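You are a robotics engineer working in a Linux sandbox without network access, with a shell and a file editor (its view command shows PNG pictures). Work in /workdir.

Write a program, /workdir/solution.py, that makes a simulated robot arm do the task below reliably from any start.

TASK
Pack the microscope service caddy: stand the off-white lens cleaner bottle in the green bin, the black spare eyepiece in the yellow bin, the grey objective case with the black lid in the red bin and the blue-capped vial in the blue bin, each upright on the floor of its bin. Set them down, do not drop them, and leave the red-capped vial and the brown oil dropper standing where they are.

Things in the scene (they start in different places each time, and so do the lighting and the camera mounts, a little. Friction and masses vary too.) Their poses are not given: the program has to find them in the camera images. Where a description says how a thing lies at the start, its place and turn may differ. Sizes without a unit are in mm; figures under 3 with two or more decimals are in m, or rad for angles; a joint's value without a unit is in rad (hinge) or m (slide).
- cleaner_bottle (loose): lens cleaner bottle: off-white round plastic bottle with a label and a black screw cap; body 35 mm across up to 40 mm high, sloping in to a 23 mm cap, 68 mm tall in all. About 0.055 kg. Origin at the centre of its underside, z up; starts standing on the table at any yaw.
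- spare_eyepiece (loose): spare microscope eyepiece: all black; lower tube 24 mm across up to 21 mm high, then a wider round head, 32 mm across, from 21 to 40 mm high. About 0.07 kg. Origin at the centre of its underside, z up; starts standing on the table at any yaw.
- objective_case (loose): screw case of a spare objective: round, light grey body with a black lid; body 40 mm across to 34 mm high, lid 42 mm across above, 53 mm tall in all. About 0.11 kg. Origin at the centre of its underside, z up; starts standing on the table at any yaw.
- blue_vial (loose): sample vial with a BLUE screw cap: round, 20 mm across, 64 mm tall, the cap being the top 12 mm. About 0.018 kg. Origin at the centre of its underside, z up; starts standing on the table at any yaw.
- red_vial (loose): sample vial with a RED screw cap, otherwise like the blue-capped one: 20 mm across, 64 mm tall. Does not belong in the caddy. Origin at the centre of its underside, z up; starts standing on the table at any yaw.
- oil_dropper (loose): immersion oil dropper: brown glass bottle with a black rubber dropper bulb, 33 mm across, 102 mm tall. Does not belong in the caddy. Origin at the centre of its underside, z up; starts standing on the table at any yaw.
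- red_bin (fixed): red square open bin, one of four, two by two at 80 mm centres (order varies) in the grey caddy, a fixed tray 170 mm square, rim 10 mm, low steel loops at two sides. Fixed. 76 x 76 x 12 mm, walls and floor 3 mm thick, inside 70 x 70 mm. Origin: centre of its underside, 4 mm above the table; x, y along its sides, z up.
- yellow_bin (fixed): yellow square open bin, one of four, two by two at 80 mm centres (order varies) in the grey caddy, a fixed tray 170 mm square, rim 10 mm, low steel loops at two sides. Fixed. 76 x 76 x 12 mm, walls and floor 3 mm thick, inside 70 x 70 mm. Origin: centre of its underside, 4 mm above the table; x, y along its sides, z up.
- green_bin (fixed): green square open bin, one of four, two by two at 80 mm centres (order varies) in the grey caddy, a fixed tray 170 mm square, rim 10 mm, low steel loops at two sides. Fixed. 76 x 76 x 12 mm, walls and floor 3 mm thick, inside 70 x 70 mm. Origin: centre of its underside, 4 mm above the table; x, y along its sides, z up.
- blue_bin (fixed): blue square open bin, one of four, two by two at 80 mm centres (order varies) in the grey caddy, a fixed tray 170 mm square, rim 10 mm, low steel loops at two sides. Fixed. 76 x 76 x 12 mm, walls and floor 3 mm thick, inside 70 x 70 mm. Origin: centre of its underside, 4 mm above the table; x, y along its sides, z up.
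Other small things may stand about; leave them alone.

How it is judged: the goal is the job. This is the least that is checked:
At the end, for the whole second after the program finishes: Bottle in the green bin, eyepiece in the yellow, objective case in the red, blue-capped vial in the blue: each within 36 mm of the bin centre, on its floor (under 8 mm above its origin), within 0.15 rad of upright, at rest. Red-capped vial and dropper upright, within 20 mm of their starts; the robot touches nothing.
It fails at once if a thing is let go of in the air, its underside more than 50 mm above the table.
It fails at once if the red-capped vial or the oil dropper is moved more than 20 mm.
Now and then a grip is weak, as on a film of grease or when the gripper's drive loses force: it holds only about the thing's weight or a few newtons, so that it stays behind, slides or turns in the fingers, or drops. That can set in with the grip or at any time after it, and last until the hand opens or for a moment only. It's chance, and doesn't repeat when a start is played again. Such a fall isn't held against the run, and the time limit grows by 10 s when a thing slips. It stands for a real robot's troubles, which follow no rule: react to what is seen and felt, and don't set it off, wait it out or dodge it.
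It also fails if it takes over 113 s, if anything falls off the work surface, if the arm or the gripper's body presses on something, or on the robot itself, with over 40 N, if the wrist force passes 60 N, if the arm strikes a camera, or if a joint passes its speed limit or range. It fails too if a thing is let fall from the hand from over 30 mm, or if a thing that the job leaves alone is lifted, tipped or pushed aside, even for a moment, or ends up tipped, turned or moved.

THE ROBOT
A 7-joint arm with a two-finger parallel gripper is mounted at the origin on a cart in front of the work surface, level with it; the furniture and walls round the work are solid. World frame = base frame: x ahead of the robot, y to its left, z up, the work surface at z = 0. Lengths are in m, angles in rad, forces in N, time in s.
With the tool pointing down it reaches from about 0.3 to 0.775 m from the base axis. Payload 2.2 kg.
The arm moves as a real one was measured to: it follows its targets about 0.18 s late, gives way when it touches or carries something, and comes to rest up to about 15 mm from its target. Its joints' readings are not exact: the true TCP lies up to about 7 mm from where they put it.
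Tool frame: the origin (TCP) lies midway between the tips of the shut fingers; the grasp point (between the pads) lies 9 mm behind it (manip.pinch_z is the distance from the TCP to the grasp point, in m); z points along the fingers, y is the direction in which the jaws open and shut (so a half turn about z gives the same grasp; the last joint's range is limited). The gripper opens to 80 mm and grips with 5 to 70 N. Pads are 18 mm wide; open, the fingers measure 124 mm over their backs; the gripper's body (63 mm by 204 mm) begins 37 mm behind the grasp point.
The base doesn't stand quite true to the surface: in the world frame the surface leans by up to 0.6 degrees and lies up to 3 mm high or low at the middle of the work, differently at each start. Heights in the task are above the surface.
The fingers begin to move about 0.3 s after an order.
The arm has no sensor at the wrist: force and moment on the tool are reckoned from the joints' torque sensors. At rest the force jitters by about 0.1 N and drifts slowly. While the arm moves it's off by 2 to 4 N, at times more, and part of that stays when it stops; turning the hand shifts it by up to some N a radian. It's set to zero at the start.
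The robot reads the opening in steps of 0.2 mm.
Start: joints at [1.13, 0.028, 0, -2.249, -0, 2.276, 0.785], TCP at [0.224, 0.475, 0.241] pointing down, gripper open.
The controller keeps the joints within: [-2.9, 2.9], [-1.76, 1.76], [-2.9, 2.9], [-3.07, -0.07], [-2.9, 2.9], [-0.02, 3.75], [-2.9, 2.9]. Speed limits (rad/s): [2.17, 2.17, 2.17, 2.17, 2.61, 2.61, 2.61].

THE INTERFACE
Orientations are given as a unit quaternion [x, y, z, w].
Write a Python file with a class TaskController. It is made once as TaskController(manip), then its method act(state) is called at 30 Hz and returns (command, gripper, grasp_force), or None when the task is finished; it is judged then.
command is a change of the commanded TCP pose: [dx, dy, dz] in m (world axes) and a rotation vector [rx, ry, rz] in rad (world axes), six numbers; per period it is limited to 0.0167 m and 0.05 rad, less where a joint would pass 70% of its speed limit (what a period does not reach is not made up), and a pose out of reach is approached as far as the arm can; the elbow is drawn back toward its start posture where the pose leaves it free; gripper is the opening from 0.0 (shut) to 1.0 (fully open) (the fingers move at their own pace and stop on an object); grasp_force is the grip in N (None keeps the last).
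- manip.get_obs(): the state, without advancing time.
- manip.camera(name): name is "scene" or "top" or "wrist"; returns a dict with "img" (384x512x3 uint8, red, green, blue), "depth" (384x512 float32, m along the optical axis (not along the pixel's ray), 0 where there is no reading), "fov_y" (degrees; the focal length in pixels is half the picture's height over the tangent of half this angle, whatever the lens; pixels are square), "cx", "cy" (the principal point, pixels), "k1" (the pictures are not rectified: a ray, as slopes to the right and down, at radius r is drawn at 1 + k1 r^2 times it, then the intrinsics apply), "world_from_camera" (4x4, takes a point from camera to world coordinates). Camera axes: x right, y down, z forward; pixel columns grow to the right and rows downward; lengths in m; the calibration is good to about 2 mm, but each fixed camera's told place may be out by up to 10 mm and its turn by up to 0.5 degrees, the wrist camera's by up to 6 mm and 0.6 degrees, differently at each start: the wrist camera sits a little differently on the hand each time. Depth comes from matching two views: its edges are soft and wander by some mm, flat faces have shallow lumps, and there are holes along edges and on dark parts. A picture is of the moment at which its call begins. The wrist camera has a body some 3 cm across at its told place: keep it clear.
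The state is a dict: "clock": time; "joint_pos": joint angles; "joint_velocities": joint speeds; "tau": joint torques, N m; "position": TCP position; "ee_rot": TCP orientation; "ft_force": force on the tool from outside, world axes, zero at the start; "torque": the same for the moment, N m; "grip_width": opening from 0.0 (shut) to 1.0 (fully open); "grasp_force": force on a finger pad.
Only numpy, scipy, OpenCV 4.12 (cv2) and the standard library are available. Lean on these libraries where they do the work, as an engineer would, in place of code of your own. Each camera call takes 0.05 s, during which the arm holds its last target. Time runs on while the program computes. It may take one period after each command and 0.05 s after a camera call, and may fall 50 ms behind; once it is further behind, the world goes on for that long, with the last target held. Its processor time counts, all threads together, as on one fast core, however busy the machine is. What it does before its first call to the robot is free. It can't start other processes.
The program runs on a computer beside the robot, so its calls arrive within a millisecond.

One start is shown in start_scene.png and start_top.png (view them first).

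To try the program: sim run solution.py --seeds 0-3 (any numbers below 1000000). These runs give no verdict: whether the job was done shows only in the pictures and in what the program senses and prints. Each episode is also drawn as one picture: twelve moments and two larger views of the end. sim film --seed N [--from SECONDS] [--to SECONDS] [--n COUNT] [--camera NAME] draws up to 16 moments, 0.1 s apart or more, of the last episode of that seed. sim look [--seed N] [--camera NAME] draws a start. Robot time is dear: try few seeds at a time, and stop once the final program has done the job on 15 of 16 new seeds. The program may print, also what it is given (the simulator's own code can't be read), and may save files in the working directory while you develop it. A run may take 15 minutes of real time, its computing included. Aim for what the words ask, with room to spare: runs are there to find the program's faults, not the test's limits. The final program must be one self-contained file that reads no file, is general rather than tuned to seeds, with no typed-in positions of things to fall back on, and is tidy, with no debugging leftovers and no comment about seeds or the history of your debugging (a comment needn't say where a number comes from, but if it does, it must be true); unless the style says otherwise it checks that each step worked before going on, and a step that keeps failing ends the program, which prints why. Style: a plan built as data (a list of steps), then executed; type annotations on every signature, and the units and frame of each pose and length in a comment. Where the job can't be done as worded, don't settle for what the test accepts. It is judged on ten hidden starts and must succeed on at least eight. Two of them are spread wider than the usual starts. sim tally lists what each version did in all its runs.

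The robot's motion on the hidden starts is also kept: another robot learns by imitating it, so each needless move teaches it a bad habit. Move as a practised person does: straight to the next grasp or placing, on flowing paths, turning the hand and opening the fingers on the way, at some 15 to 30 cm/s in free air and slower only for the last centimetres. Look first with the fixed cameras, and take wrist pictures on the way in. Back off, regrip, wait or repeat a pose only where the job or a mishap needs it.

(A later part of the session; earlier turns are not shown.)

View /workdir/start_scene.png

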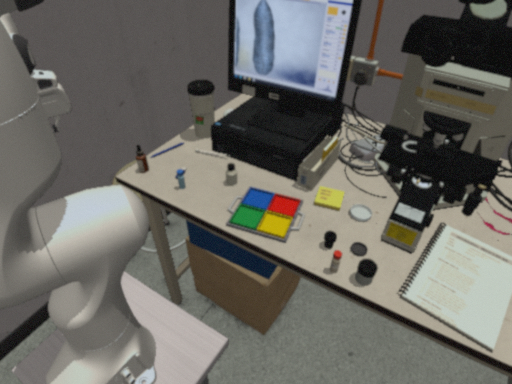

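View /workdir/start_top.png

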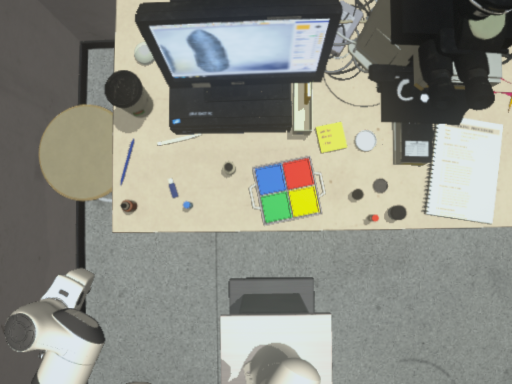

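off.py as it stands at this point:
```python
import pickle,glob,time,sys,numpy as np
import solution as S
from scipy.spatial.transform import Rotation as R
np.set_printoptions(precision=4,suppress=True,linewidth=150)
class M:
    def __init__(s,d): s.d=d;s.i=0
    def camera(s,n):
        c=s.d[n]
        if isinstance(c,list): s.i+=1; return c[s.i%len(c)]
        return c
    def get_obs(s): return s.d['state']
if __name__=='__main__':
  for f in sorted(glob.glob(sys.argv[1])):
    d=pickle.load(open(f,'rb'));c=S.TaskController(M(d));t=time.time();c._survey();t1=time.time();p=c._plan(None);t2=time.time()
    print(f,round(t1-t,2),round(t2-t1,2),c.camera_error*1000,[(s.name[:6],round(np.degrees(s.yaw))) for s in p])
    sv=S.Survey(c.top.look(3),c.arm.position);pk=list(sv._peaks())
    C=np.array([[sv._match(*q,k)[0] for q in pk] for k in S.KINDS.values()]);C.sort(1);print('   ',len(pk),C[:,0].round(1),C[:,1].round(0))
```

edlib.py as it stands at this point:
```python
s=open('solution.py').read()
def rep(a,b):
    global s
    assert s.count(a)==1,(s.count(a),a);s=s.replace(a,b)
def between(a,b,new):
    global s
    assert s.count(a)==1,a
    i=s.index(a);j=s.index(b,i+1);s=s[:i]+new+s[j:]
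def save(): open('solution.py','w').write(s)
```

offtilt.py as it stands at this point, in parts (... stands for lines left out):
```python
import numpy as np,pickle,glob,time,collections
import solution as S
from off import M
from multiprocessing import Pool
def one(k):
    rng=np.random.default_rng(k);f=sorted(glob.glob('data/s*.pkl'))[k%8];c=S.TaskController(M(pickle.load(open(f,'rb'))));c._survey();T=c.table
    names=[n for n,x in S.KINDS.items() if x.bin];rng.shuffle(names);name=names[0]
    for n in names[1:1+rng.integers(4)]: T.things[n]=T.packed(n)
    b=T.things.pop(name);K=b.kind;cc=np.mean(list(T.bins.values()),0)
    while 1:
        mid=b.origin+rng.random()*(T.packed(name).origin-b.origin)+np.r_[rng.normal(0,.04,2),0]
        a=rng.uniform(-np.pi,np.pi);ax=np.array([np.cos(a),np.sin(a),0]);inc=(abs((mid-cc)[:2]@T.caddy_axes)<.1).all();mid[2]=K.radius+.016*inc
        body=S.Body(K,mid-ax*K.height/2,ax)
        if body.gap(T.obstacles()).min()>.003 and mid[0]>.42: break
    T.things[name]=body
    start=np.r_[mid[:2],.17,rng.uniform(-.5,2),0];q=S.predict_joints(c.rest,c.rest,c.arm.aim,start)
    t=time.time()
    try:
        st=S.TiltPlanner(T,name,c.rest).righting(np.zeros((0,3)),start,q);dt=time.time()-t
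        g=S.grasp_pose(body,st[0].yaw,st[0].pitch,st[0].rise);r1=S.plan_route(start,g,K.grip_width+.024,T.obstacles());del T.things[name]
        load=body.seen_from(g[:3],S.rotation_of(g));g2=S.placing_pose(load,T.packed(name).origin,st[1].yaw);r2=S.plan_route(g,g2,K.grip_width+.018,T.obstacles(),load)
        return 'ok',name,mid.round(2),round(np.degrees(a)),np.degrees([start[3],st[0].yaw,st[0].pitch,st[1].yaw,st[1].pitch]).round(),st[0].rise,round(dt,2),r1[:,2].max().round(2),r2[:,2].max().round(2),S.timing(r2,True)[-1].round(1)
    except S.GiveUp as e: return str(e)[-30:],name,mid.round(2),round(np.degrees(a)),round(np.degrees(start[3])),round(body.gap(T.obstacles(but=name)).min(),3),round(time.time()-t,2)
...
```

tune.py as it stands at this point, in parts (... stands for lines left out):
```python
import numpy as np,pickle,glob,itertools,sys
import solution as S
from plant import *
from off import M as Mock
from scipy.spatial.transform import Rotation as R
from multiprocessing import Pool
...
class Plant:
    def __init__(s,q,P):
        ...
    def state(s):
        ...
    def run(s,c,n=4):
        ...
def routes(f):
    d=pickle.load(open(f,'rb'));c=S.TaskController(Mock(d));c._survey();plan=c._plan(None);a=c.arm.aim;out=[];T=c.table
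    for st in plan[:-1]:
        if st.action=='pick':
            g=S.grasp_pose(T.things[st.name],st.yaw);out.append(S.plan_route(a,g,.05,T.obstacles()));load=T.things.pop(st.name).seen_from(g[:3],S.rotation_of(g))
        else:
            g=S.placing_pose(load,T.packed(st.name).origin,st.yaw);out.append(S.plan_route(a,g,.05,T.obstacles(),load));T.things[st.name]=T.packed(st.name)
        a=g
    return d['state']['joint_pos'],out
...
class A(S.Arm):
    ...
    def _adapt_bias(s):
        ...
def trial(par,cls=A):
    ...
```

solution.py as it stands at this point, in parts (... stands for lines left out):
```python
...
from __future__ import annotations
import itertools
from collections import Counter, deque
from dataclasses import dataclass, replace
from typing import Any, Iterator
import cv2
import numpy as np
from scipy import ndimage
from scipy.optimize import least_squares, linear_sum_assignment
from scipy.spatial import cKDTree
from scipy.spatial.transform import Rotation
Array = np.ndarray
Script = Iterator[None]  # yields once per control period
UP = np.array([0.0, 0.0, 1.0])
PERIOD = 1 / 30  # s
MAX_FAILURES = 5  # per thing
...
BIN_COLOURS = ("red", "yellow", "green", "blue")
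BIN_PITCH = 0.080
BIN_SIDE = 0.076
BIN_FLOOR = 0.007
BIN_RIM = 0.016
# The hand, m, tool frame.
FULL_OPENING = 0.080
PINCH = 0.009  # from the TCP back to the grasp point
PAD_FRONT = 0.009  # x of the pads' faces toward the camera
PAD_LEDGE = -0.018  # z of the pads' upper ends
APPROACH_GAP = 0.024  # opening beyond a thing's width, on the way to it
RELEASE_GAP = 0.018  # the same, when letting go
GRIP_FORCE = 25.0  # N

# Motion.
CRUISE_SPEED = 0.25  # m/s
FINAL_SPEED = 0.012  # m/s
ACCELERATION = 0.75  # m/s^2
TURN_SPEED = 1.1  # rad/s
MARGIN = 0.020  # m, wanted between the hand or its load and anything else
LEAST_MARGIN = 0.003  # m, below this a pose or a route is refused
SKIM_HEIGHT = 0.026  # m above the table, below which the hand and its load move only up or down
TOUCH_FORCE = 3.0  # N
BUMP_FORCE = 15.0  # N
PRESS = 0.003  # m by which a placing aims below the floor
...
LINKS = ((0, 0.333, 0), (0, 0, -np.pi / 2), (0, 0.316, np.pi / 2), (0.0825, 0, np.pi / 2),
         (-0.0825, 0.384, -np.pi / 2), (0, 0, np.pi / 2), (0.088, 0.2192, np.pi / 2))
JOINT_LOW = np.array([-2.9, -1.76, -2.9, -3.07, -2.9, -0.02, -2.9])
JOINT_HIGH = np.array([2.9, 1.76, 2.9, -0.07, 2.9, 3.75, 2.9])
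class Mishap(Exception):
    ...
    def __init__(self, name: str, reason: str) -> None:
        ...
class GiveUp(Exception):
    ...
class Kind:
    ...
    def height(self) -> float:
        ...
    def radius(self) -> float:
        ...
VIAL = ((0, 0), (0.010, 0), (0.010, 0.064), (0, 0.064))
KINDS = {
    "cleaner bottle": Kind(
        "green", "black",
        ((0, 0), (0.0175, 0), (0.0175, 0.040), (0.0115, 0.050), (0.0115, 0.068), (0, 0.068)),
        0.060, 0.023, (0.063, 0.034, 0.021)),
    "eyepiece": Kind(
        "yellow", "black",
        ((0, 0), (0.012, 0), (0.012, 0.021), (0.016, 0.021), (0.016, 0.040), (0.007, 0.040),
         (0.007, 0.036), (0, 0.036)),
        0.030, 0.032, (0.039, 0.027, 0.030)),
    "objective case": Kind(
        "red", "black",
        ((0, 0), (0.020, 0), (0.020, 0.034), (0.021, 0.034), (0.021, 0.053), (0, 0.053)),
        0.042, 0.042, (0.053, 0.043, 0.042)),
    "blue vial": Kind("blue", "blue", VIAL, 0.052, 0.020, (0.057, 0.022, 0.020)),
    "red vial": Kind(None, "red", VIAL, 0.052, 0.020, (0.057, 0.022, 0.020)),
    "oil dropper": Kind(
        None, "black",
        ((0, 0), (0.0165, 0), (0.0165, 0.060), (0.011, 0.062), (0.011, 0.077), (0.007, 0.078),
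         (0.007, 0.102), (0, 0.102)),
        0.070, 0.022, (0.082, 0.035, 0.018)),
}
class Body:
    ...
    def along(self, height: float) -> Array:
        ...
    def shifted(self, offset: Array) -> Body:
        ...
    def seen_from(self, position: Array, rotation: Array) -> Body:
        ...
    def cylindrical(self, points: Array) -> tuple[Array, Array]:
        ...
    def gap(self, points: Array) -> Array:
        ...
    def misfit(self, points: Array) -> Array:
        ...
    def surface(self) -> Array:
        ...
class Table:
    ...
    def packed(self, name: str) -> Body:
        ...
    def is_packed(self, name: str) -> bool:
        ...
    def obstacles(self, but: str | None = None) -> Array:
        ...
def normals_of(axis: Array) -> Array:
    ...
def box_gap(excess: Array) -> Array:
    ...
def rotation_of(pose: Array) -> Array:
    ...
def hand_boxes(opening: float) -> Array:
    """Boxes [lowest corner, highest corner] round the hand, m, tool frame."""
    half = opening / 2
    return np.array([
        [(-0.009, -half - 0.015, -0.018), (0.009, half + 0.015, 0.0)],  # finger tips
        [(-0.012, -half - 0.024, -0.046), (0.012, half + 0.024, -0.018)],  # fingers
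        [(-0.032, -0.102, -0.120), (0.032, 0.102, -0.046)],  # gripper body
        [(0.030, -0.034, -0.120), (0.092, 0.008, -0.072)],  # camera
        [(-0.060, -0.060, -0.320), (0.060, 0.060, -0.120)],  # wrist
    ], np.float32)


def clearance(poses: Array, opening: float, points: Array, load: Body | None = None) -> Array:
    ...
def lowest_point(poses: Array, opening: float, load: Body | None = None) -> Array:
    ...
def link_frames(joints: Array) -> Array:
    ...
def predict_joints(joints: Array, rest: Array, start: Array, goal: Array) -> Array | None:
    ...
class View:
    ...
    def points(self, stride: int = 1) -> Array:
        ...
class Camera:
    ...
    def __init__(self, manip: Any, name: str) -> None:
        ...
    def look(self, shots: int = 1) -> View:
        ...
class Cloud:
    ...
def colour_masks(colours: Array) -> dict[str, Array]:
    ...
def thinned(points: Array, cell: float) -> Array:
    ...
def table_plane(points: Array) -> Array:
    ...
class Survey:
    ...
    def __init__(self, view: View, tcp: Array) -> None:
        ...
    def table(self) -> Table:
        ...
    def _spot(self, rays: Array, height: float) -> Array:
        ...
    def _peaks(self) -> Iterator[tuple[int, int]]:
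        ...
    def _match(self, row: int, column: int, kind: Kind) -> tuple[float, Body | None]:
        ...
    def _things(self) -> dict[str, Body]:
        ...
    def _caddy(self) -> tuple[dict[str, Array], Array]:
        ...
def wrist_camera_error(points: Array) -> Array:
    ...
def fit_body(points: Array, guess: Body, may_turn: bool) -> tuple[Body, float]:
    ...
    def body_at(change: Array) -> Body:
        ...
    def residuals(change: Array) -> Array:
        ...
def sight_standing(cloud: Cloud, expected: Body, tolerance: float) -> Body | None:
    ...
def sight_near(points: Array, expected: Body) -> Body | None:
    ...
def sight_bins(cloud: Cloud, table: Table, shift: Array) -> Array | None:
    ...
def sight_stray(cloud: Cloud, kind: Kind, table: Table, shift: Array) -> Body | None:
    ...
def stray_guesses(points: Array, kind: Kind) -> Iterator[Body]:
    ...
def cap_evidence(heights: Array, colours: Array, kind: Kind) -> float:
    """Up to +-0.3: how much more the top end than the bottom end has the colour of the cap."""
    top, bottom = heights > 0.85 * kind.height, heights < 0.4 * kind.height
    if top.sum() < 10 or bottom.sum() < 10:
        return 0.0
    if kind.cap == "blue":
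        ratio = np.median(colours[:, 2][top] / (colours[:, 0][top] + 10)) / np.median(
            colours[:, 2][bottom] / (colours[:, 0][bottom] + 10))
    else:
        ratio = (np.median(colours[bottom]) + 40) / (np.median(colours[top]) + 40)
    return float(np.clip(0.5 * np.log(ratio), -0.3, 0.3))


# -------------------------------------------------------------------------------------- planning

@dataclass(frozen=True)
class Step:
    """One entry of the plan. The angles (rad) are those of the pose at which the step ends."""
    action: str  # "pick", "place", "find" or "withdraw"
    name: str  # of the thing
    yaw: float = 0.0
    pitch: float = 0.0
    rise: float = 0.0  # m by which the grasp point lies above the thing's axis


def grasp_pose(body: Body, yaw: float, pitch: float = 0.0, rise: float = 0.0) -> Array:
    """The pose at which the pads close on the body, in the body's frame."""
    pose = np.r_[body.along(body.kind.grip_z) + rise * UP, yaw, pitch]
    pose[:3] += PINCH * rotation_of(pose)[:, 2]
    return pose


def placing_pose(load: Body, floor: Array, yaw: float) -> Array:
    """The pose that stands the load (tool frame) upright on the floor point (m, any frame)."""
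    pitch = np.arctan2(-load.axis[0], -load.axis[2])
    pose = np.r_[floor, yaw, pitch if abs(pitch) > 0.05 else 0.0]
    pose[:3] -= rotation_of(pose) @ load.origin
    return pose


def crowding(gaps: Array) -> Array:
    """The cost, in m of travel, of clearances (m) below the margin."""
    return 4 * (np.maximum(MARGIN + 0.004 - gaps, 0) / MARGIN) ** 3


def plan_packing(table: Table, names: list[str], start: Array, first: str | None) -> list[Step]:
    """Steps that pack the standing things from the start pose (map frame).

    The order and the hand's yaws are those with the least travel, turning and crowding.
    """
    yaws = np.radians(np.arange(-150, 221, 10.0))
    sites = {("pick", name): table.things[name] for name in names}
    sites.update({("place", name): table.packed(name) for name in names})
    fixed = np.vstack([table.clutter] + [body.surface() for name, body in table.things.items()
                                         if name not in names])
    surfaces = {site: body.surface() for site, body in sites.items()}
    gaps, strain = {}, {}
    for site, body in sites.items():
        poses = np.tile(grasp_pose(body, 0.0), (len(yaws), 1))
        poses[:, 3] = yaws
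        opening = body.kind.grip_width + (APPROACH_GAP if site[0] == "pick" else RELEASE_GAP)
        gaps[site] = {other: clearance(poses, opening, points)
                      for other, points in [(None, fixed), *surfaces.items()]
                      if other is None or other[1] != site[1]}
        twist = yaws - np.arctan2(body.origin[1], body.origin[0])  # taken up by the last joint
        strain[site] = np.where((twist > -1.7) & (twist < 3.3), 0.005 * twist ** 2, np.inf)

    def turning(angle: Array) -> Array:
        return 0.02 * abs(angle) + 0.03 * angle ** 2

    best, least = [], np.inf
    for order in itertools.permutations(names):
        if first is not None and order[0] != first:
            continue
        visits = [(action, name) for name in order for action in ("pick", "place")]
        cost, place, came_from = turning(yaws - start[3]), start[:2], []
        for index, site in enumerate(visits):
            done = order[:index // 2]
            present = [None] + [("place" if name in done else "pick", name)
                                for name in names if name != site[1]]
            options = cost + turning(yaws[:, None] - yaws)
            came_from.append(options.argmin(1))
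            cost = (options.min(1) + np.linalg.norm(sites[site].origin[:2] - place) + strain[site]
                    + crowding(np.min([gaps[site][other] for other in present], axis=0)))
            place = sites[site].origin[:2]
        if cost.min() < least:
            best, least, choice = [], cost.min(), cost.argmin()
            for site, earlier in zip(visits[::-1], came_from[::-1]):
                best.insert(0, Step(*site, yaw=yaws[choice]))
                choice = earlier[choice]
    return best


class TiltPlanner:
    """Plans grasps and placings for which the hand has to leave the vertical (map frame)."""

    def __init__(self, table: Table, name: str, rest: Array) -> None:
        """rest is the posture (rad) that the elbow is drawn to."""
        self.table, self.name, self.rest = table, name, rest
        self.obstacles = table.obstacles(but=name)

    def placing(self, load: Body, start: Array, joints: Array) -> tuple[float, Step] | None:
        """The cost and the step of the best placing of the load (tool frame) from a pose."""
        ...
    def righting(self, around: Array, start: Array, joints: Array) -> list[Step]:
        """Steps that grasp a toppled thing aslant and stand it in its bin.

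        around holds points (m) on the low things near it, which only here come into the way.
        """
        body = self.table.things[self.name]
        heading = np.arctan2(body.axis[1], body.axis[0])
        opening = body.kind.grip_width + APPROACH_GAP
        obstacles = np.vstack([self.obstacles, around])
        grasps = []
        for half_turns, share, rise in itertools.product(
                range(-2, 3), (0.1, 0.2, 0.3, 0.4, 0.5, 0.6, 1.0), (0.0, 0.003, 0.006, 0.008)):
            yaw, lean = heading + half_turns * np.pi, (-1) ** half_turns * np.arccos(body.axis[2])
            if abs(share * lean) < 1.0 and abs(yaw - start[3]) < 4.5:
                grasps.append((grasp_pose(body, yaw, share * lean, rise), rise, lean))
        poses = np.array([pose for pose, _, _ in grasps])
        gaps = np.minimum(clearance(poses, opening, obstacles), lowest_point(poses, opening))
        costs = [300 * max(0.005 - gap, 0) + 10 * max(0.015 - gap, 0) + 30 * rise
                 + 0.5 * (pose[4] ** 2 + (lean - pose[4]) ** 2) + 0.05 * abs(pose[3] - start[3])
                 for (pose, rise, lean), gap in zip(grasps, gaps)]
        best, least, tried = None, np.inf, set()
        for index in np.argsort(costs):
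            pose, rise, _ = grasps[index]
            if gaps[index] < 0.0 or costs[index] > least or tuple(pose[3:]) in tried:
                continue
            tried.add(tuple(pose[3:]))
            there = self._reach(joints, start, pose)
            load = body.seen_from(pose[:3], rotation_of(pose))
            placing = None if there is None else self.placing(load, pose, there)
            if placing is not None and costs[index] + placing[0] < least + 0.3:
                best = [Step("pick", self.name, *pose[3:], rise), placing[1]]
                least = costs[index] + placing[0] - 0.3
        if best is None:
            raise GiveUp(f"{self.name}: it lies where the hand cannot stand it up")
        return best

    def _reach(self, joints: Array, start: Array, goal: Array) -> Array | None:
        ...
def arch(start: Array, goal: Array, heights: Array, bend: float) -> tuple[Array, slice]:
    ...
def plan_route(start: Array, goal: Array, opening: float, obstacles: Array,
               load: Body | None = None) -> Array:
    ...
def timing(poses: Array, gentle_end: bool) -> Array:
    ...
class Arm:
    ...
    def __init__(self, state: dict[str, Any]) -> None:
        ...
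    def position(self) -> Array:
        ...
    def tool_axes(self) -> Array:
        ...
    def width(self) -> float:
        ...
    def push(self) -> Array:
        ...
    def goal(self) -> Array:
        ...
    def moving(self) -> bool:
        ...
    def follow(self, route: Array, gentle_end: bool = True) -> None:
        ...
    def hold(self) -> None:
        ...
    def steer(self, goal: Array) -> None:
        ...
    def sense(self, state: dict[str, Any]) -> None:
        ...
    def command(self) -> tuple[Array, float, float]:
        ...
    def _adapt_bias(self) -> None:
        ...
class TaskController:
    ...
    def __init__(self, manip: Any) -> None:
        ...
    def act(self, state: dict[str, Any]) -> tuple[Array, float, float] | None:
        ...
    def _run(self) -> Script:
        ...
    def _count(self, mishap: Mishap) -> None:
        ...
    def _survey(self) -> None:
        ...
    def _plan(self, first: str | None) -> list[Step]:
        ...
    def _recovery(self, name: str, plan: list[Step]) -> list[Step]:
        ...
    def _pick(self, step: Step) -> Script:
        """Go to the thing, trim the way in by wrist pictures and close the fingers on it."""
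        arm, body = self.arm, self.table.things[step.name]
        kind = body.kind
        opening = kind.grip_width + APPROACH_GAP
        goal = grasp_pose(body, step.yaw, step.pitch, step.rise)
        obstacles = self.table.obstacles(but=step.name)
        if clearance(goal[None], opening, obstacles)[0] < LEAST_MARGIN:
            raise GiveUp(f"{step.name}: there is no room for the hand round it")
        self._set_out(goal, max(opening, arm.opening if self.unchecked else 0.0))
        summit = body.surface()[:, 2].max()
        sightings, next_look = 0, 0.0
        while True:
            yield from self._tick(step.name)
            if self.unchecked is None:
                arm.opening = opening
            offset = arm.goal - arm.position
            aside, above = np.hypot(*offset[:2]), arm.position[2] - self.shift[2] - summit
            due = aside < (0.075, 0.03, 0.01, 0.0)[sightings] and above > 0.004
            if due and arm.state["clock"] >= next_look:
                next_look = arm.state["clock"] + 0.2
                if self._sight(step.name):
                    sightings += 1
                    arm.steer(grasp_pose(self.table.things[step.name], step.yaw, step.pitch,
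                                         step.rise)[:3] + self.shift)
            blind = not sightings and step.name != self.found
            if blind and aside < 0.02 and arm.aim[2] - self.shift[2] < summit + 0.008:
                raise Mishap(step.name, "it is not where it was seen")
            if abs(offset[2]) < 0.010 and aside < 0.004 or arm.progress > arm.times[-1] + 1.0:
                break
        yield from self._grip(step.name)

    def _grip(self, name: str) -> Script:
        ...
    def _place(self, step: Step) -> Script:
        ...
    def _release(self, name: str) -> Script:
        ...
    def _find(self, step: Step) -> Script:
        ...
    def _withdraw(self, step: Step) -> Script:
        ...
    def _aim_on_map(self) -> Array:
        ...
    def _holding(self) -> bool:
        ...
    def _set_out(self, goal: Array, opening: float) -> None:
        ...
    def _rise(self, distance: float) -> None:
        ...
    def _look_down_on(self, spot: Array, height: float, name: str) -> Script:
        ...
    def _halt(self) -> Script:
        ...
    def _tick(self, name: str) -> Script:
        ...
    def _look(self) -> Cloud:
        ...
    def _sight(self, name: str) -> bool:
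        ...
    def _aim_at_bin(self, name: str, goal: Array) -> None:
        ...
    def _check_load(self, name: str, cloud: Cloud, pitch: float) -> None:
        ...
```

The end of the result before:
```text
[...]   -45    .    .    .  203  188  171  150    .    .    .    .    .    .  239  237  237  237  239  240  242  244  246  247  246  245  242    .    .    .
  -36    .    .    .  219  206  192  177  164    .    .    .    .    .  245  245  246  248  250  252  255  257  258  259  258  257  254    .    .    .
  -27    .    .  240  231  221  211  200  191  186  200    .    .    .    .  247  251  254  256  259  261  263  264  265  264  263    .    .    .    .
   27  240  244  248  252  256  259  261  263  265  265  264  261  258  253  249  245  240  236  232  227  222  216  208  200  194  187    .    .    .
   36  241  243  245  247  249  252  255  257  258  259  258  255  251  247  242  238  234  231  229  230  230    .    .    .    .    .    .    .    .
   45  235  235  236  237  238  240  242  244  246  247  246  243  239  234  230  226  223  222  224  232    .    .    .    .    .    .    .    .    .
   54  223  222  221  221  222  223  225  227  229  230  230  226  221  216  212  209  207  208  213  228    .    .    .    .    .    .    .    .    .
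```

```bash
cd /workdir; sim run dev.py --seeds 4-9 | grep -v -e 'load True' -e 'sight .* True' -e drawn
```

```text
seed 4: ran (26.45 s, 0.12 s of it while the program computed)
  peaks (forces smoothed over 0.04 s; joint_speed as a share of its limit): {'wrist_N': 6.27, 'joint_speed': 0.28}
  printed:
    0.00 plan [('pick', 'eyepie', 10, 0, 0.0), ('place', 'eyepie', 10, 0, 0.0), ('pick', 'object', 20, 0, 0.0), ('place', 'object', 30, 0, 0.0), ('pick', 'blue v', -10, 0, 0.0), ('place', 'blue v', -10, 0, 0.0), ('pick', 'cleane', -10, 0, 0.0), ('place', 'cleane', -10, 0, 0.0), ('withdraw', 'cleane', 0, 0, 0.0)]
    2.85 grip eyepiece 30.1 [ 1.  -0.1 22. ] off [-1.1  1.5  1. ]
    6.00 touch eyepiece off [-0.1 -0.2  2.1] [-0.4 -0.   0.6] shift [14.5 -5.3  6.4]
    6.93 stands eyepiece [ 0.2  1.7 -0.8]
    9.53 grip objective case 41.7 [ 0.3  0.3 33.9] off [ 0.1 -0.3  0.9]
    12.38 touch objective case off [-3.4  0.7  5.3] [-0.1 -0.2  1.7] shift [12.8 -7.6  5.4]
    13.25 stands objective case [ 0.9 -0.4  0.4]
    14.07 sight blue vial False [12.8 -7.6  5.4] off [47.6 51.4 74.6]
    15.55 grip blue vial 18.9 [ 0.7 -0.1 43.1] off [-0.3  0.8  0.1]
    18.17 touch blue vial off [-0.7 -0.6  3.6] [ 0.8 -0.1  0.9] shift [12.3 -6.2  5.9]
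    19.12 stands blue vial [-0.6 -0.5  0.5]
    21.02 grip cleaner bottle 22.3 [ 0.5 -0.7 51.9] off [-0.1  0.1  0.9]
    24.07 touch cleaner bottle off [ 0.3 -2.6  2.3] [-2.2 -0.5  2.4] shift [14.2 -3.9  6.4]
    24.98 stands cleaner bottle [-0.1 -2.7 -0.5]
    Packed all four things in 25.1 s.
    log 45610
seed 5: ran (24.72 s, 0.12 s of it while the program computed)
  peaks (forces smoothed over 0.04 s; joint_speed as a share of its limit): {'wrist_N': 6.91, 'joint_speed': 0.58}
  printed:
    0.00 plan [('pick', 'eyepie', 50, 0, 0.0), ('place', 'eyepie', 50, 0, 0.0), ('pick', 'object', 50, 0, 0.0), ('place', 'object', 50, 0, 0.0), ('pick', 'blue v', 50, 0, 0.0), ('place', 'blue v', 100, 0, 0.0), ('pick', 'cleane', 170, 0, 0.0), ('place', 'cleane', 160, 0, 0.0), ('withdraw', 'cleane', 0, 0, 0.0)]
    2.92 grip eyepiece 29.6 [-0.2 -0.1 21.9] off [-0.7  1.1  0.9]
    6.03 touch eyepiece off [-0.1 -0.2  3.7] [0.7 1.8 1.8] shift [ 6.2 -3.1  0.9]
    6.93 stands eyepiece [0.1 0.3 0.6]
    9.60 grip objective case 41.7 [-1.3  0.2 33.9] off [0.8 1.3 0.9]
    12.35 touch objective case off [-0.9 -0.7  3.1] [-2.1 -1.5 -0.3] shift [ 5.4 -2.7  1.1]
    13.25 stands objective case [-0.5 -0.1 -0.1]
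    15.42 grip blue vial 18.9 [ 0.7  0.2 43.9] off [ 0.4 -1.   0.9]
    17.37 touch blue vial off [-1.   2.   3.2] [-1.5  1.1 -0. ] shift [ 5.4 -0.8  2.3]
    18.27 stands blue vial [-0.8  0.1  0. ]
    20.60 grip cleaner bottle 22.3 [ 0.4  0.5 51.5] off [ 0.2 -0.8  0.5]
    22.38 touch cleaner bottle off [-0.1  1.2  4.1] [0.2 1.3 1. ] shift [ 5.7 -2.8  1.2]
    23.25 stands cleaner bottle [-1.  -0.2  1.1]
    Packed all four things in 23.4 s.
    log 42415
seed 6: ran (25.93 s, 0.07 s of it while the program computed)
  peaks (forces smoothed over 0.04 s; joint_speed as a share of its limit): {'wrist_N': 6.44, 'joint_speed': 0.42}
  printed:
    0.00 plan [('pick', 'blue v', 20, 0, 0.0), ('place', 'blue v', 0, 0, 0.0), ('pick', 'eyepie', -20, 0, 0.0), ('place', 'eyepie', 10, 0, 0.0), ('pick', 'object', 30, 0, 0.0), ('place', 'object', 50, 0, 0.0), ('pick', 'cleane', 50, 0, 0.0), ('place', 'cleane', 50, 0, 0.0), ('withdraw', 'cleane', 0, 0, 0.0)]
    2.75 grip blue vial 18.9 [ 0.7 -0.1 43.9] off [-0.9  1.2  0.9]
    5.17 touch blue vial off [-0.1 -0.5  3.4] [-0.4 -1.4 -0.1] shift [7.6 1.9 5.5]
    6.07 stands blue vial [-0.1  1.   0.4]
    8.70 grip eyepiece 29.8 [ 0.1 -0.  22.2] off [0.6 1.4 1.2]
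    10.98 touch eyepiece off [-0.6 -0.1  3.2] [-1.8  0.3 -0.9] shift [5.8 1.7 5.2]
    11.88 stands eyepiece [-0.  -1.1  0.1]
    14.98 grip objective case 41.7 [-0.9  0.1 34.1] off [0.8 1.1 1. ]
    18.17 touch objective case off [-1.4 -1.4  3.6] [-1.6  0.5  0.3] shift [6.2 1.7 4.4]
    19.03 stands objective case [-0.5  0.4  0.6]
    21.50 grip cleaner bottle 22.3 [ 0.9  0.2 51.8] off [ 0.6 -1.2  0.8]
    23.65 touch cleaner bottle off [1.6 2.6 3.1] [-0.4 -0.1  2.5] shift [6.6 3.8 5.8]
    24.52 stands cleaner bottle [2.2 0.9 0.1]
    Packed all four things in 24.6 s.
    log 43972
seed 7: ran (25.06 s, 0.06 s of it while the program computed)
  peaks (forces smoothed over 0.04 s; joint_speed as a share of its limit): {'wrist_N': 4.26, 'joint_speed': 0.41}
  printed:
    0.00 plan [('pick', 'cleane', 20, 0, 0.0), ('place', 'cleane', 20, 0, 0.0), ('pick', 'blue v', 20, 0, 0.0), ('place', 'blue v', 40, 0, 0.0), ('pick', 'eyepie', 60, 0, 0.0), ('place', 'eyepie', 80, 0, 0.0), ('pick', 'object', 70, 0, 0.0), ('place', 'object', 50, 0, 0.0), ('withdraw', 'object', 0, 0, 0.0)]
    3.41 grip cleaner bottle 22.3 [ 0.5  0.1 52. ] off [-0.7  1.4  1. ]
    6.89 touch cleaner bottle off [-0.9 -0.4  2.5] [ 1.1 -0.1  1.3] shift [ 1.3 -3.1  3.2]
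    7.76 stands cleaner bottle [-0.6 -0.6 -0.4]
    10.06 grip blue vial 18.9 [-0.8  0.1 43.7] off [0.7 1.2 0.7]
    12.31 touch blue vial off [-0.1  0.7  4.2] [ 1.9  0.  -0. ] shift [ 1.3 -4.3  2.3]
    13.18 stands blue vial [-0.1 -0.3  1.3]
    15.01 grip eyepiece 29.3 [-0.1  0.2 22. ] off [0.2 0.  1. ]
    17.69 touch eyepiece off [-0.4 -0.4  1.7] [0.  1.3 1.4] shift [ 1.6 -1.1  4.2]
    18.62 stands eyepiece [-0.3 -0.7 -1.1]
    20.66 grip objective case 41.7 [ 1.   0.2 33.9] off [ 0.3 -1.1  0.9]
    22.77 touch objective case off [-0.4  0.6  3.2] [1.3 0.6 0.2] shift [ 3.1 -1.9  4. ]
    23.64 stands objective case [-0.4 -0.1 -0.1]
    Packed all four things in 23.8 s.
    log 43923
seed 8: ran (13.58 s, 0.07 s of it while the program computed)
  peaks (forces smoothed over 0.04 s; joint_speed as a share of its limit): {'wrist_N': 4.81, 'joint_speed': 0.36}
  printed:
    0.00 plan [('pick', 'object', 40, 0, 0.0), ('place', 'object', 20, 0, 0.0), ('pick', 'cleane', 0, 0, 0.0), ('place', 'cleane', -20, 0, 0.0), ('pick', 'eyepie', -30, 0, 0.0), ('place', 'eyepie', 0, 0, 0.0), ('pick', 'blue v', 0, 0, 0.0), ('place', 'blue v', 0, 0, 0.0), ('withdraw', 'blue v', 0, 0, 0.0)]
    3.28 grip objective case 41.7 [-0.1 -0.  33.8] off [-0.6  1.2  0.8]
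    5.63 touch objective case off [-0.5  0.6  1.8] [-0.4  2.  -1.2] shift [6.4 1.7 3.7]
    6.53 stands objective case [ 0.1  0.5 -1.3]
    9.37 grip cleaner bottle 22.3 [-0.8  0.2 51.9] off [1.1 1.6 0.9]
    11.88 touch cleaner bottle off [-0.4 -0.8  3.8] [-0.4  0.6  0.7] shift [ 5.4 -0.5  2. ]
    Stopped at 12.3 s. eyepiece: there is no room for the hand round it
    log 42744
seed 9: ran (28.49 s, 0.06 s of it while the program computed)
  peaks (forces smoothed over 0.04 s; joint_speed as a share of its limit): {'wrist_N': 3.23, 'joint_speed': 0.58}
  printed:
    0.00 plan [('pick', 'cleane', 40, 0, 0.0), ('place', 'cleane', 20, 0, 0.0), ('pick', 'eyepie', 10, 0, 0.0), ('place', 'eyepie', 10, 0, 0.0), ('pick', 'object', 30, 0, 0.0), ('place', 'object', -50, 0, 0.0), ('pick', 'blue v', -120, 0, 0.0), ('place', 'blue v', -50, 0, 0.0), ('withdraw', 'blue v', 0, 0, 0.0)]
    2.77 grip cleaner bottle 22.3 [ 0.4 -0.2 52. ] off [-0.9  1.1  1. ]
    6.12 touch cleaner bottle off [-0.3  1.1  1.6] [-0.6  0.1  1.6] shift [-2.9 -6.2  3.4]
    7.03 stands cleaner bottle [-0.3  0.4 -1.2]
    9.69 grip eyepiece 29.8 [-0.2  0.1 22.2] off [ 0.5 -0.4  1.2]
    12.51 touch eyepiece off [-2.1  0.5  4.1] [-0.6 -0.7  1.1] shift [-4.1 -8.1  1.3]
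    13.41 stands eyepiece [-0.7 -0.4  0.7]
    16.38 grip objective case 41.7 [-0.7  0.1 33.9] off [0.7 1.1 0.9]
    19.49 touch objective case off [-0.8 -0.2  3. ] [-2.1  0.6  1.3] shift [-5.3 -8.6  2. ]
    20.39 stands objective case [-0.1 -1.2  0. ]
    22.93 grip blue vial 18.9 [ 1.7 -0.4 43.5] off [0.6 1.4 0.6]
    26.18 touch blue vial off [-0.  -0.2  2.6] [-0.2 -0.1  0.5] shift [-3.3 -8.5  2.5]
    27.07 stands blue vial [ 0.5 -1.7 -0.4]
    Packed all four things in 27.2 s.
    log 43324
6 run
```

```bash
cd /workdir; cat > lay.py <<'E'
import numpy as np,pickle,glob,cv2,sys
import solution as S
from off import M
def ctl(f):
    log,pics,ev=pickle.load(open(f,'rb'))
    c=S.TaskController(M(dict(state=pics[0][1],top=[p[2] for p in pics[:3]],wrist=pics[3][2])));c._survey();return c,pics
if __name__=='__main__':
  ims=[]
  for f in sorted(glob.glob('logs/*.pkl')):
    c,pics=ctl(f);T=c.table;T0=dict(T.things);out=[]
    for st in c._plan(None)[:-1]:
        b=T.things[st.name] if st.action=='pick' else T.packed(st.name);g=S.grasp_pose(b,st.yaw)
        out.append(f"{st.name[:3]}{round(np.degrees(st.yaw))}:{S.clearance(g[None],b.kind.grip_width+.024,T.obstacles(but=st.name))[0]*1e3:.0f}");T.things[st.name]=b
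    P=np.array([b.origin[:2] for b in T0.values()]);d=np.linalg.norm(P[:,None]-P,axis=-1)+np.eye(len(P))
    print(f,out,round(d.min()*1e3))
    if f[5:10] in sys.argv:
        print({n:b.origin.round(3) for n,b in T0.items()})
        im=np.full((500,1200,3),255,np.uint8)
        for p in sorted(np.vstack([T.clutter]+[b.surface() for b in T0.values()]),key=lambda p:-p[2]):
            col=cv2.applyColorMap(np.uint8([[min(255,p[2]*1500)]]),cv2.COLORMAP_TURBO)[0,0].tolist();cv2.circle(im,(int(600-p[1]*1200),int(1000-p[0]*1250)),2,col,-1)
        ims.append(np.hstack([im,cv2.resize(pics[0][2]['img'][40:260,80:480,::-1],(909,500))]))
  if ims: cv2.imwrite('pics/f.png',np.vstack(ims))
E
python3 lay.py 42744 43324 45061
```

View /workdir/pics/f.png

```text
logs/42415.pkl ['eye50:36', 'eye50:22', 'obj50:23', 'obj50:22', 'blu50:24', 'blu100:44', 'cle170:20', 'cle160:27'] 77
logs/42744.pkl ['obj40:23', 'obj20:22', 'cle0:68', 'cle-20:21', 'eye-30:-1', 'eye0:21', 'blu0:28', 'blu0:27'] 69
{'cleaner bottle': array([ 0.423, -0.346,  0.   ]), 'eyepiece': array([ 0.513, -0.399,  0.   ]), 'objective case': array([0.465, 0.184, 0.   ]), 'blue vial': array([0.442, 0.119, 0.   ]), 'red vial': array([0.49 , 0.376, 0.   ]), 'oil dropper': array([ 0.55 , -0.224,  0.   ])}
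logs/43256.pkl ['cle60:26', 'cle70:90', 'obj100:39', 'obj140:26', 'eye150:12', 'eye100:32', 'blu60:54', 'blu30:21'] 70
logs/43324.pkl ['cle40:62', 'cle20:150', 'eye10:34', 'eye10:23', 'obj30:24', 'obj-50:21', 'blu-120:16', 'blu-50:21'] 55
{'cleaner bottle': array([0.465, 0.431, 0.   ]), 'eyepiece': array([0.596, 0.369, 0.   ]), 'objective case': array([ 0.49 , -0.367,  0.   ]), 'blue vial': array([ 0.531, -0.235,  0.   ]), 'red vial': array([0.464, 0.245, 0.   ]), 'oil dropper': array([ 0.558, -0.187,  0.   ])}
logs/43616.pkl ['blu10:25', 'blu0:31', 'cle-20:22', 'cle0:50', 'eye30:150', 'eye60:20', 'obj90:52', 'obj130:23'] 55
logs/43923.pkl ['cle20:8', 'cle20:71', 'blu20:25', 'blu40:24', 'eye60:22', 'eye80:33', 'obj70:29', 'obj50:21'] 64
logs/43972.pkl ['blu20:37', 'blu0:34', 'eye-20:25', 'eye10:34', 'obj30:25', 'obj50:23', 'cle50:24', 'cle50:30'] 83
logs/45061.pkl ['cle70:113', 'cle80:29', 'blu100:31', 'blu140:21', 'eye170:23', 'eye160:25', 'obj140:32', 'obj130:25'] 72
{'cleaner bottle': array([0.497, 0.393, 0.   ]), 'eyepiece': array([0.615, 0.252, 0.   ]), 'objective case': array([ 0.475, -0.369,  0.   ]), 'blue vial': array([ 0.471, -0.181,  0.   ]), 'red vial': array([0.426, 0.259, 0.   ]), 'oil dropper': array([ 0.474, -0.253,  0.   ])}
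logs/45610.pkl ['eye10:30', 'eye10:26', 'obj20:50', 'obj30:26', 'blu-10:20', 'blu-10:42', 'cle-10:37', 'cle-10:23'] 97
logs/45635.pkl ['blu60:82', 'blu60:150', 'eye60:22', 'eye70:27', 'obj30:35', 'obj10:28', 'cle-20:25', 'cle-20:22'] 83
```

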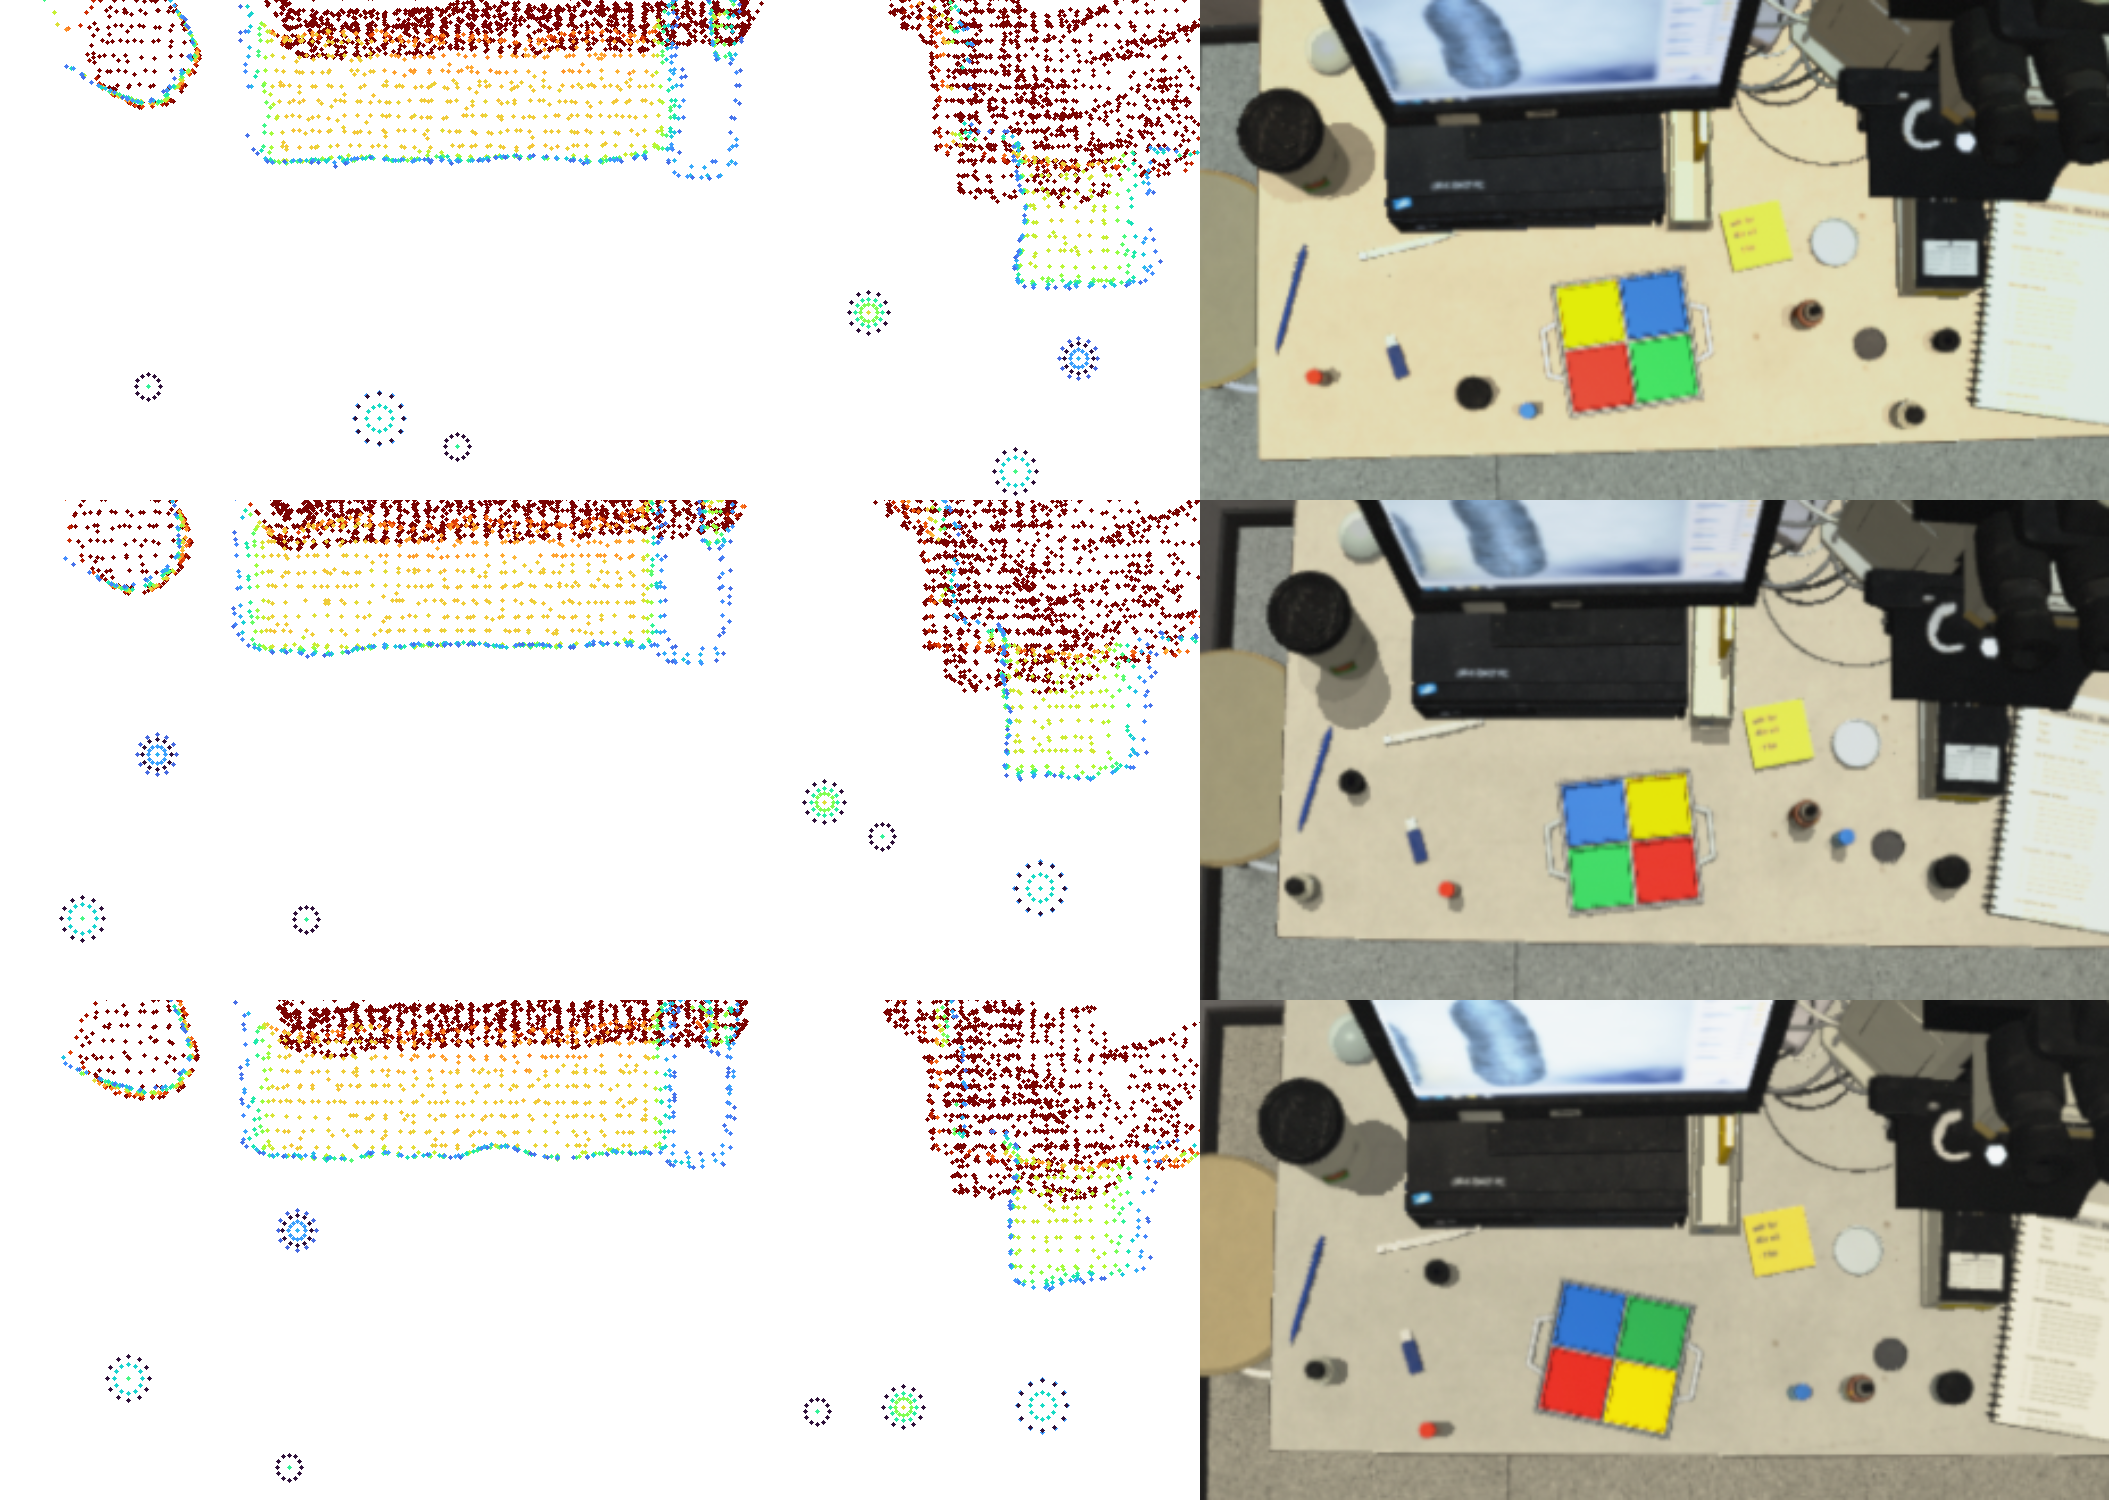

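```bash
cd /workdir; cat > ed3.py <<'E'
from edlib import *
rep("[(0.030, -0.034, -0.120), (0.092, 0.008, -0.072)],  # camera","[(0.030, -0.031, -0.120), (0.088, 0.004, -0.075)],  # camera")
rep('''        [(-0.060, -0.060, -0.320), (0.060, 0.060, -0.120)],  # wrist''','''        [(-0.055, -0.055, -0.320), (0.055, 0.055, -0.120)],  # wrist''')
between("def plan_packing(","class TiltPlanner",'''def plan_packing(table: Table, names: list[str], start: Array, first: str | None) -> list[Step]:
    """Steps that pack the standing things from the start pose (map frame).

    The order and the hand's angles are those with the least travel, turning and crowding. The
    hand leans only where it would be crowded upright, and keeps its lean while it carries.
    """
    angles = np.array(list(itertools.product(np.radians(np.arange(-150, 221, 10)), LEANS)))
    yaws, pitches = angles.T
    sites = {("pick", name): table.things[name] for name in names}
    sites.update({("place", name): table.packed(name) for name in names})
    fixed = np.vstack([table.clutter] + [body.surface() for name, body in table.things.items()
                                         if name not in names])
    surfaces = {site: body.surface() for site, body in sites.items()}
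    gaps, strain = {}, {}
    for site, body in sites.items():
        poses = grasp_pose(body, angles)
        opening = body.kind.grip_width + (APPROACH_GAP if site[0] == "pick" else RELEASE_GAP)
        gaps[site] = {other: clearance(poses, opening, points)
                      for other, points in [(None, fixed), *surfaces.items()]
                      if other is None or other[1] != site[1]}
        twist = yaws - np.arctan2(body.origin[1], body.origin[0])  # taken up by the last joint
        strain[site] = np.where((twist > -1.75) & (twist < 3.35),
                                0.005 * twist ** 2 + 0.3 * abs(pitches), np.inf)

    def turning(angle: Array) -> Array:
        return 0.02 * abs(angle) + 0.03 * angle ** 2

    moves = {"pick": turning(yaws[:, None] - yaws)}
    moves["place"] = np.where(pitches[:, None] == pitches, moves["pick"], np.inf)
    best, least = [], np.inf
    for order in itertools.permutations(names):
        if first is not None and order[0] != first:
            continue
        visits = [(action, name) for name in order for action in ("pick", "place")]
        cost, place, came_from = turning(yaws - start[3]), start[:2], []
        for index, site in enumerate(visits):
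            done = order[:index // 2]
            present = [None] + [("place" if name in done else "pick", name)
                                for name in names if name != site[1]]
            options = cost + moves[site[0]]
            came_from.append(options.argmin(1))
            cost = (options.min(1) + np.linalg.norm(sites[site].origin[:2] - place) + strain[site]
                    + crowding(np.min([gaps[site][other] for other in present], axis=0)))
            place = sites[site].origin[:2]
        if cost.min() < least:
            best, least, choice = [], cost.min(), cost.argmin()
            for site, earlier in zip(visits[::-1], came_from[::-1]):
                best.insert(0, Step(*site, *angles[choice]))
                choice = earlier[choice]
    return best


''')
between("def grasp_pose(","def placing_pose",'''def grasp_pose(body: Body, angles: Array, rise: float = 0.0) -> Array:
    """The pose at which the pads close on the body, in the frame that the body is given in.

    angles is (yaw, pitch) in rad, or an array of such pairs for as many poses; rise is in m.
    """
    pose = np.concatenate([np.zeros(angles.shape[:-1] + (3,)), angles], axis=-1)
    pose[..., :3] = body.along(body.kind.grip_z) + rise * UP + PINCH * rotation_of(pose)[..., 2]
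    return pose


''')
rep('''    rise: float = 0.0  # m by which the grasp point lies above the thing's axis
''','''    rise: float = 0.0  # m by which the grasp point lies above the axis of a lying thing

    @property
    def angles(self) -> Array:
        return np.array([self.yaw, self.pitch])
''')
rep("grasp_pose(body, yaw, share * lean, rise)","grasp_pose(body, np.r_[yaw, share * lean], rise)")
rep("grasp_pose(body, step.yaw, step.pitch, step.rise)","grasp_pose(body, step.angles, step.rise)")
rep('''                    arm.steer(grasp_pose(self.table.things[step.name], step.yaw, step.pitch,
                                         step.rise)[:3] + self.shift)''','''                    seen = self.table.things[step.name].shifted(self.shift)
                    arm.steer(grasp_pose(seen, step.angles, step.rise)[:3])''')
rep('''GRIP_FORCE = 25.0  # N
''','''GRIP_FORCE = 25.0  # N
LEANS = (0.0, -0.16, -0.3, 0.2)  # rad, the pitches at which a standing thing may be grasped
''')
save()
E
python3 ed3.py; sed -i 's/S.grasp_pose(b,st.yaw)/S.grasp_pose(b,st.angles)/; s/{round(np.degrees(st.yaw))}:/{round(np.degrees(st.yaw))},{st.pitch}:/' lay.py; sed -i 's/S.grasp_pose(body,st\[0\].yaw,st\[0\].pitch,st\[0\].rise)/S.grasp_pose(body,st[0].angles,st[0].rise)/' offtilt.py;  sed -i 's/S.grasp_pose(T.things\[st.name\],st.yaw)/S.grasp_pose(T.things[st.name],st.angles)/' tune.py; python3 lay.py
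cat > stress.py <<'E'
import numpy as np,pickle,glob,time,collections
import solution as S
from off import M
from multiprocessing import Pool
def one(k):
    rng=np.random.default_rng(k);f=sorted(glob.glob('data/s*.pkl'))[k%8];c=S.TaskController(M(pickle.load(open(f,'rb'))));c._survey();T=c.table
    cc=np.mean(list(T.bins.values()),0);T.things={}
    for n,K in S.KINDS.items():
        while 1:
            p=np.array([rng.uniform(.41,.63),rng.uniform(-.42,.44),0]);b=S.Body(K,p,S.UP)
            if abs((p-cc)[:2]@T.caddy_axes).max()>.125 and b.gap(T.obstacles()).min()>.024 and b.gap(T.clutter).min()>.03 and np.hypot(*p[:2])<.73: break
        T.things[n]=b
    t=time.time();plan=c._plan(None);dt=time.time()-t;a=c.arm.aim;q=c.rest;G=[];H=[];dur=0;rt=0;msg='ok';q7=0
    for st in plan[:-1]:
        b=T.things[st.name] if st.action=='pick' else T.packed(st.name);g=S.grasp_pose(b,st.angles);op=b.kind.grip_width+(.024 if st.action=='pick' else .018)
        G.append(S.clearance(g[None],op,T.obstacles(but=st.name))[0]);t=time.time()
        try: r=S.plan_route(a,g,op,T.obstacles(),load if st.action=='place' else None)
        except S.GiveUp: msg='noroute';break
        rt=max(rt,time.time()-t);H.append(r[len(r)//2:,2].max());dur+=S.timing(r,True)[-1]
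        for u,v in zip(r[::40],list(r[40::40])+[r[-1]]):
            if q is not None: q=S.predict_joints(q,c.rest,u,v)
        if q is None: msg='kin';print(k,st,b.origin);break
        if st.action=='pick': load=T.things.pop(st.name).seen_from(g[:3],S.rotation_of(g))
        else: T.things[st.name]=b
        a=g
    return msg,min(G),max(H),dur,dt,rt,sum(s.pitch!=0 for s in plan)/2
if __name__=='__main__':
    np.set_printoptions(precision=3,suppress=True)
    r=Pool(4).map(one,range(300));print(collections.Counter(x[0] for x in r));print([(k,x) for k,x in enumerate(r) if x[0]=='noroute' or x[1]<.008])
    print('gap,height,dur,plan t,route t,leans');print(np.percentile([x[1:] for x in r],[0,2,10,50,90,100],axis=0))
E
OMP_NUM_THREADS=1 python3 stress.py
```

```text
logs/42415.pkl ['eye50,0.0:36', 'eye50,0.0:22', 'obj50,0.0:23', 'obj40,0.0:31', 'blu40,0.0:34', 'blu40,0.0:26', 'cle10,-0.16:29', 'cle10,-0.16:27'] 77
logs/42744.pkl ['blu40,0.0:28', 'blu10,0.0:34', 'eye-20,-0.3:23', 'eye-40,-0.3:30', 'obj-40,0.0:150', 'obj-40,0.0:30', 'cle-40,0.0:109', 'cle-40,0.0:31'] 69
logs/43256.pkl ['blu30,0.0:31', 'blu20,0.0:32', 'obj30,0.0:35', 'obj40,0.0:24', 'eye20,-0.3:25', 'eye10,-0.3:23', 'cle10,0.0:43', 'cle10,0.0:28'] 70
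logs/43324.pkl ['cle40,0.0:62', 'cle20,0.0:150', 'eye10,0.0:34', 'eye10,0.0:28', 'obj30,0.0:24', 'obj60,0.0:23', 'blu70,-0.16:22', 'blu40,-0.16:23'] 55
logs/43616.pkl ['obj30,0.0:36', 'obj10,0.0:150', 'eye0,-0.16:20', 'eye0,-0.16:23', 'blu-10,0.0:28', 'blu-20,0.0:27', 'cle-30,0.0:28', 'cle-30,0.0:22'] 55
logs/43923.pkl ['cle-70,-0.3:12', 'cle-60,-0.3:116', 'blu-50,0.0:36', 'blu-50,0.0:26', 'eye-50,0.0:46', 'eye-60,0.0:21', 'obj0,0.0:30', 'obj40,0.0:22'] 64
logs/43972.pkl ['blu20,0.0:37', 'blu0,0.0:39', 'eye-20,0.0:26', 'eye0,0.0:42', 'obj20,0.0:23', 'obj50,0.0:23', 'cle50,0.0:24', 'cle50,0.0:30'] 83
logs/45061.pkl ['cle70,0.0:113', 'cle80,0.0:29', 'blu100,0.0:31', 'blu140,0.0:21', 'eye170,0.0:23', 'eye160,0.0:25', 'obj140,0.0:32', 'obj130,0.0:25'] 72
logs/45610.pkl ['eye10,0.0:30', 'eye10,0.0:31', 'obj20,0.0:50', 'obj30,0.0:26', 'blu-10,0.0:20', 'blu-10,0.0:42', 'cle-10,0.0:37', 'cle-10,0.0:23'] 97
logs/45635.pkl ['blu60,0.0:82', 'blu60,0.0:150', 'eye60,0.0:22', 'eye70,0.0:27', 'obj30,0.0:35', 'obj10,0.0:28', 'cle-20,0.0:25', 'cle-20,0.0:22'] 83
Counter({'ok': 300})
[(82, ('ok', np.float32(0.00082468987), np.float64(0.22154858443664496), np.float64(20.808803033883944), 0.10201501846313477, 0.10338926315307617, np.float64(1.0))), (89, ('ok', np.float32(0.005732296), np.float64(0.18241428670728582), np.float64(20.655604518081596), 0.1162564754486084, 0.0996391773223877, np.float64(1.0))), (102, ('ok', np.float32(0.006928659), np.float64(0.1790212245846741), np.float64(21.783415564673636), 0.12030720710754395, 0.025795459747314453, np.float64(1.0))), (145, ('ok', np.float32(0.00787301), np.float64(0.19406626554886347), np.float64(19.386856527176597), 0.11980366706848145, 0.1702120304107666, np.float64(2.0))), (235, ('ok', np.float32(-0.00037479028), np.float64(0.18517392355197113), np.float64(20.765334595370057), 0.1250293254852295, 0.06047821044921875, np.float64(1.0))), (254, ('ok', np.float32(0.0018301957), np.float64(0.1671335734394876), np.float64(19.88350997953287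), 0.10397672653198242, 0.01762080192565918, np.float64(1.0))), (294, ('ok', np.float32(0.0016636476), np.float64(0.16766521338754162), np.float64(19.04717689364779), 0.09166502952575684, 0.05286741256713867, np.float64(1.0)))]
gap,height,dur,plan t,route t,leans
[[-0.     0.149 16.192  0.068  0.007  0.   ]
 [ 0.008  0.15  16.885  0.072  0.008  0.   ]
 [ 0.017  0.155 17.777  0.081  0.012  0.   ]
 [ 0.021  0.167 19.369  0.096  0.018  0.   ]
 [ 0.023  0.179 21.397  0.116  0.047  1.   ]
 [ 0.025  0.222 23.55   0.147  0.17   2.   ]]
```

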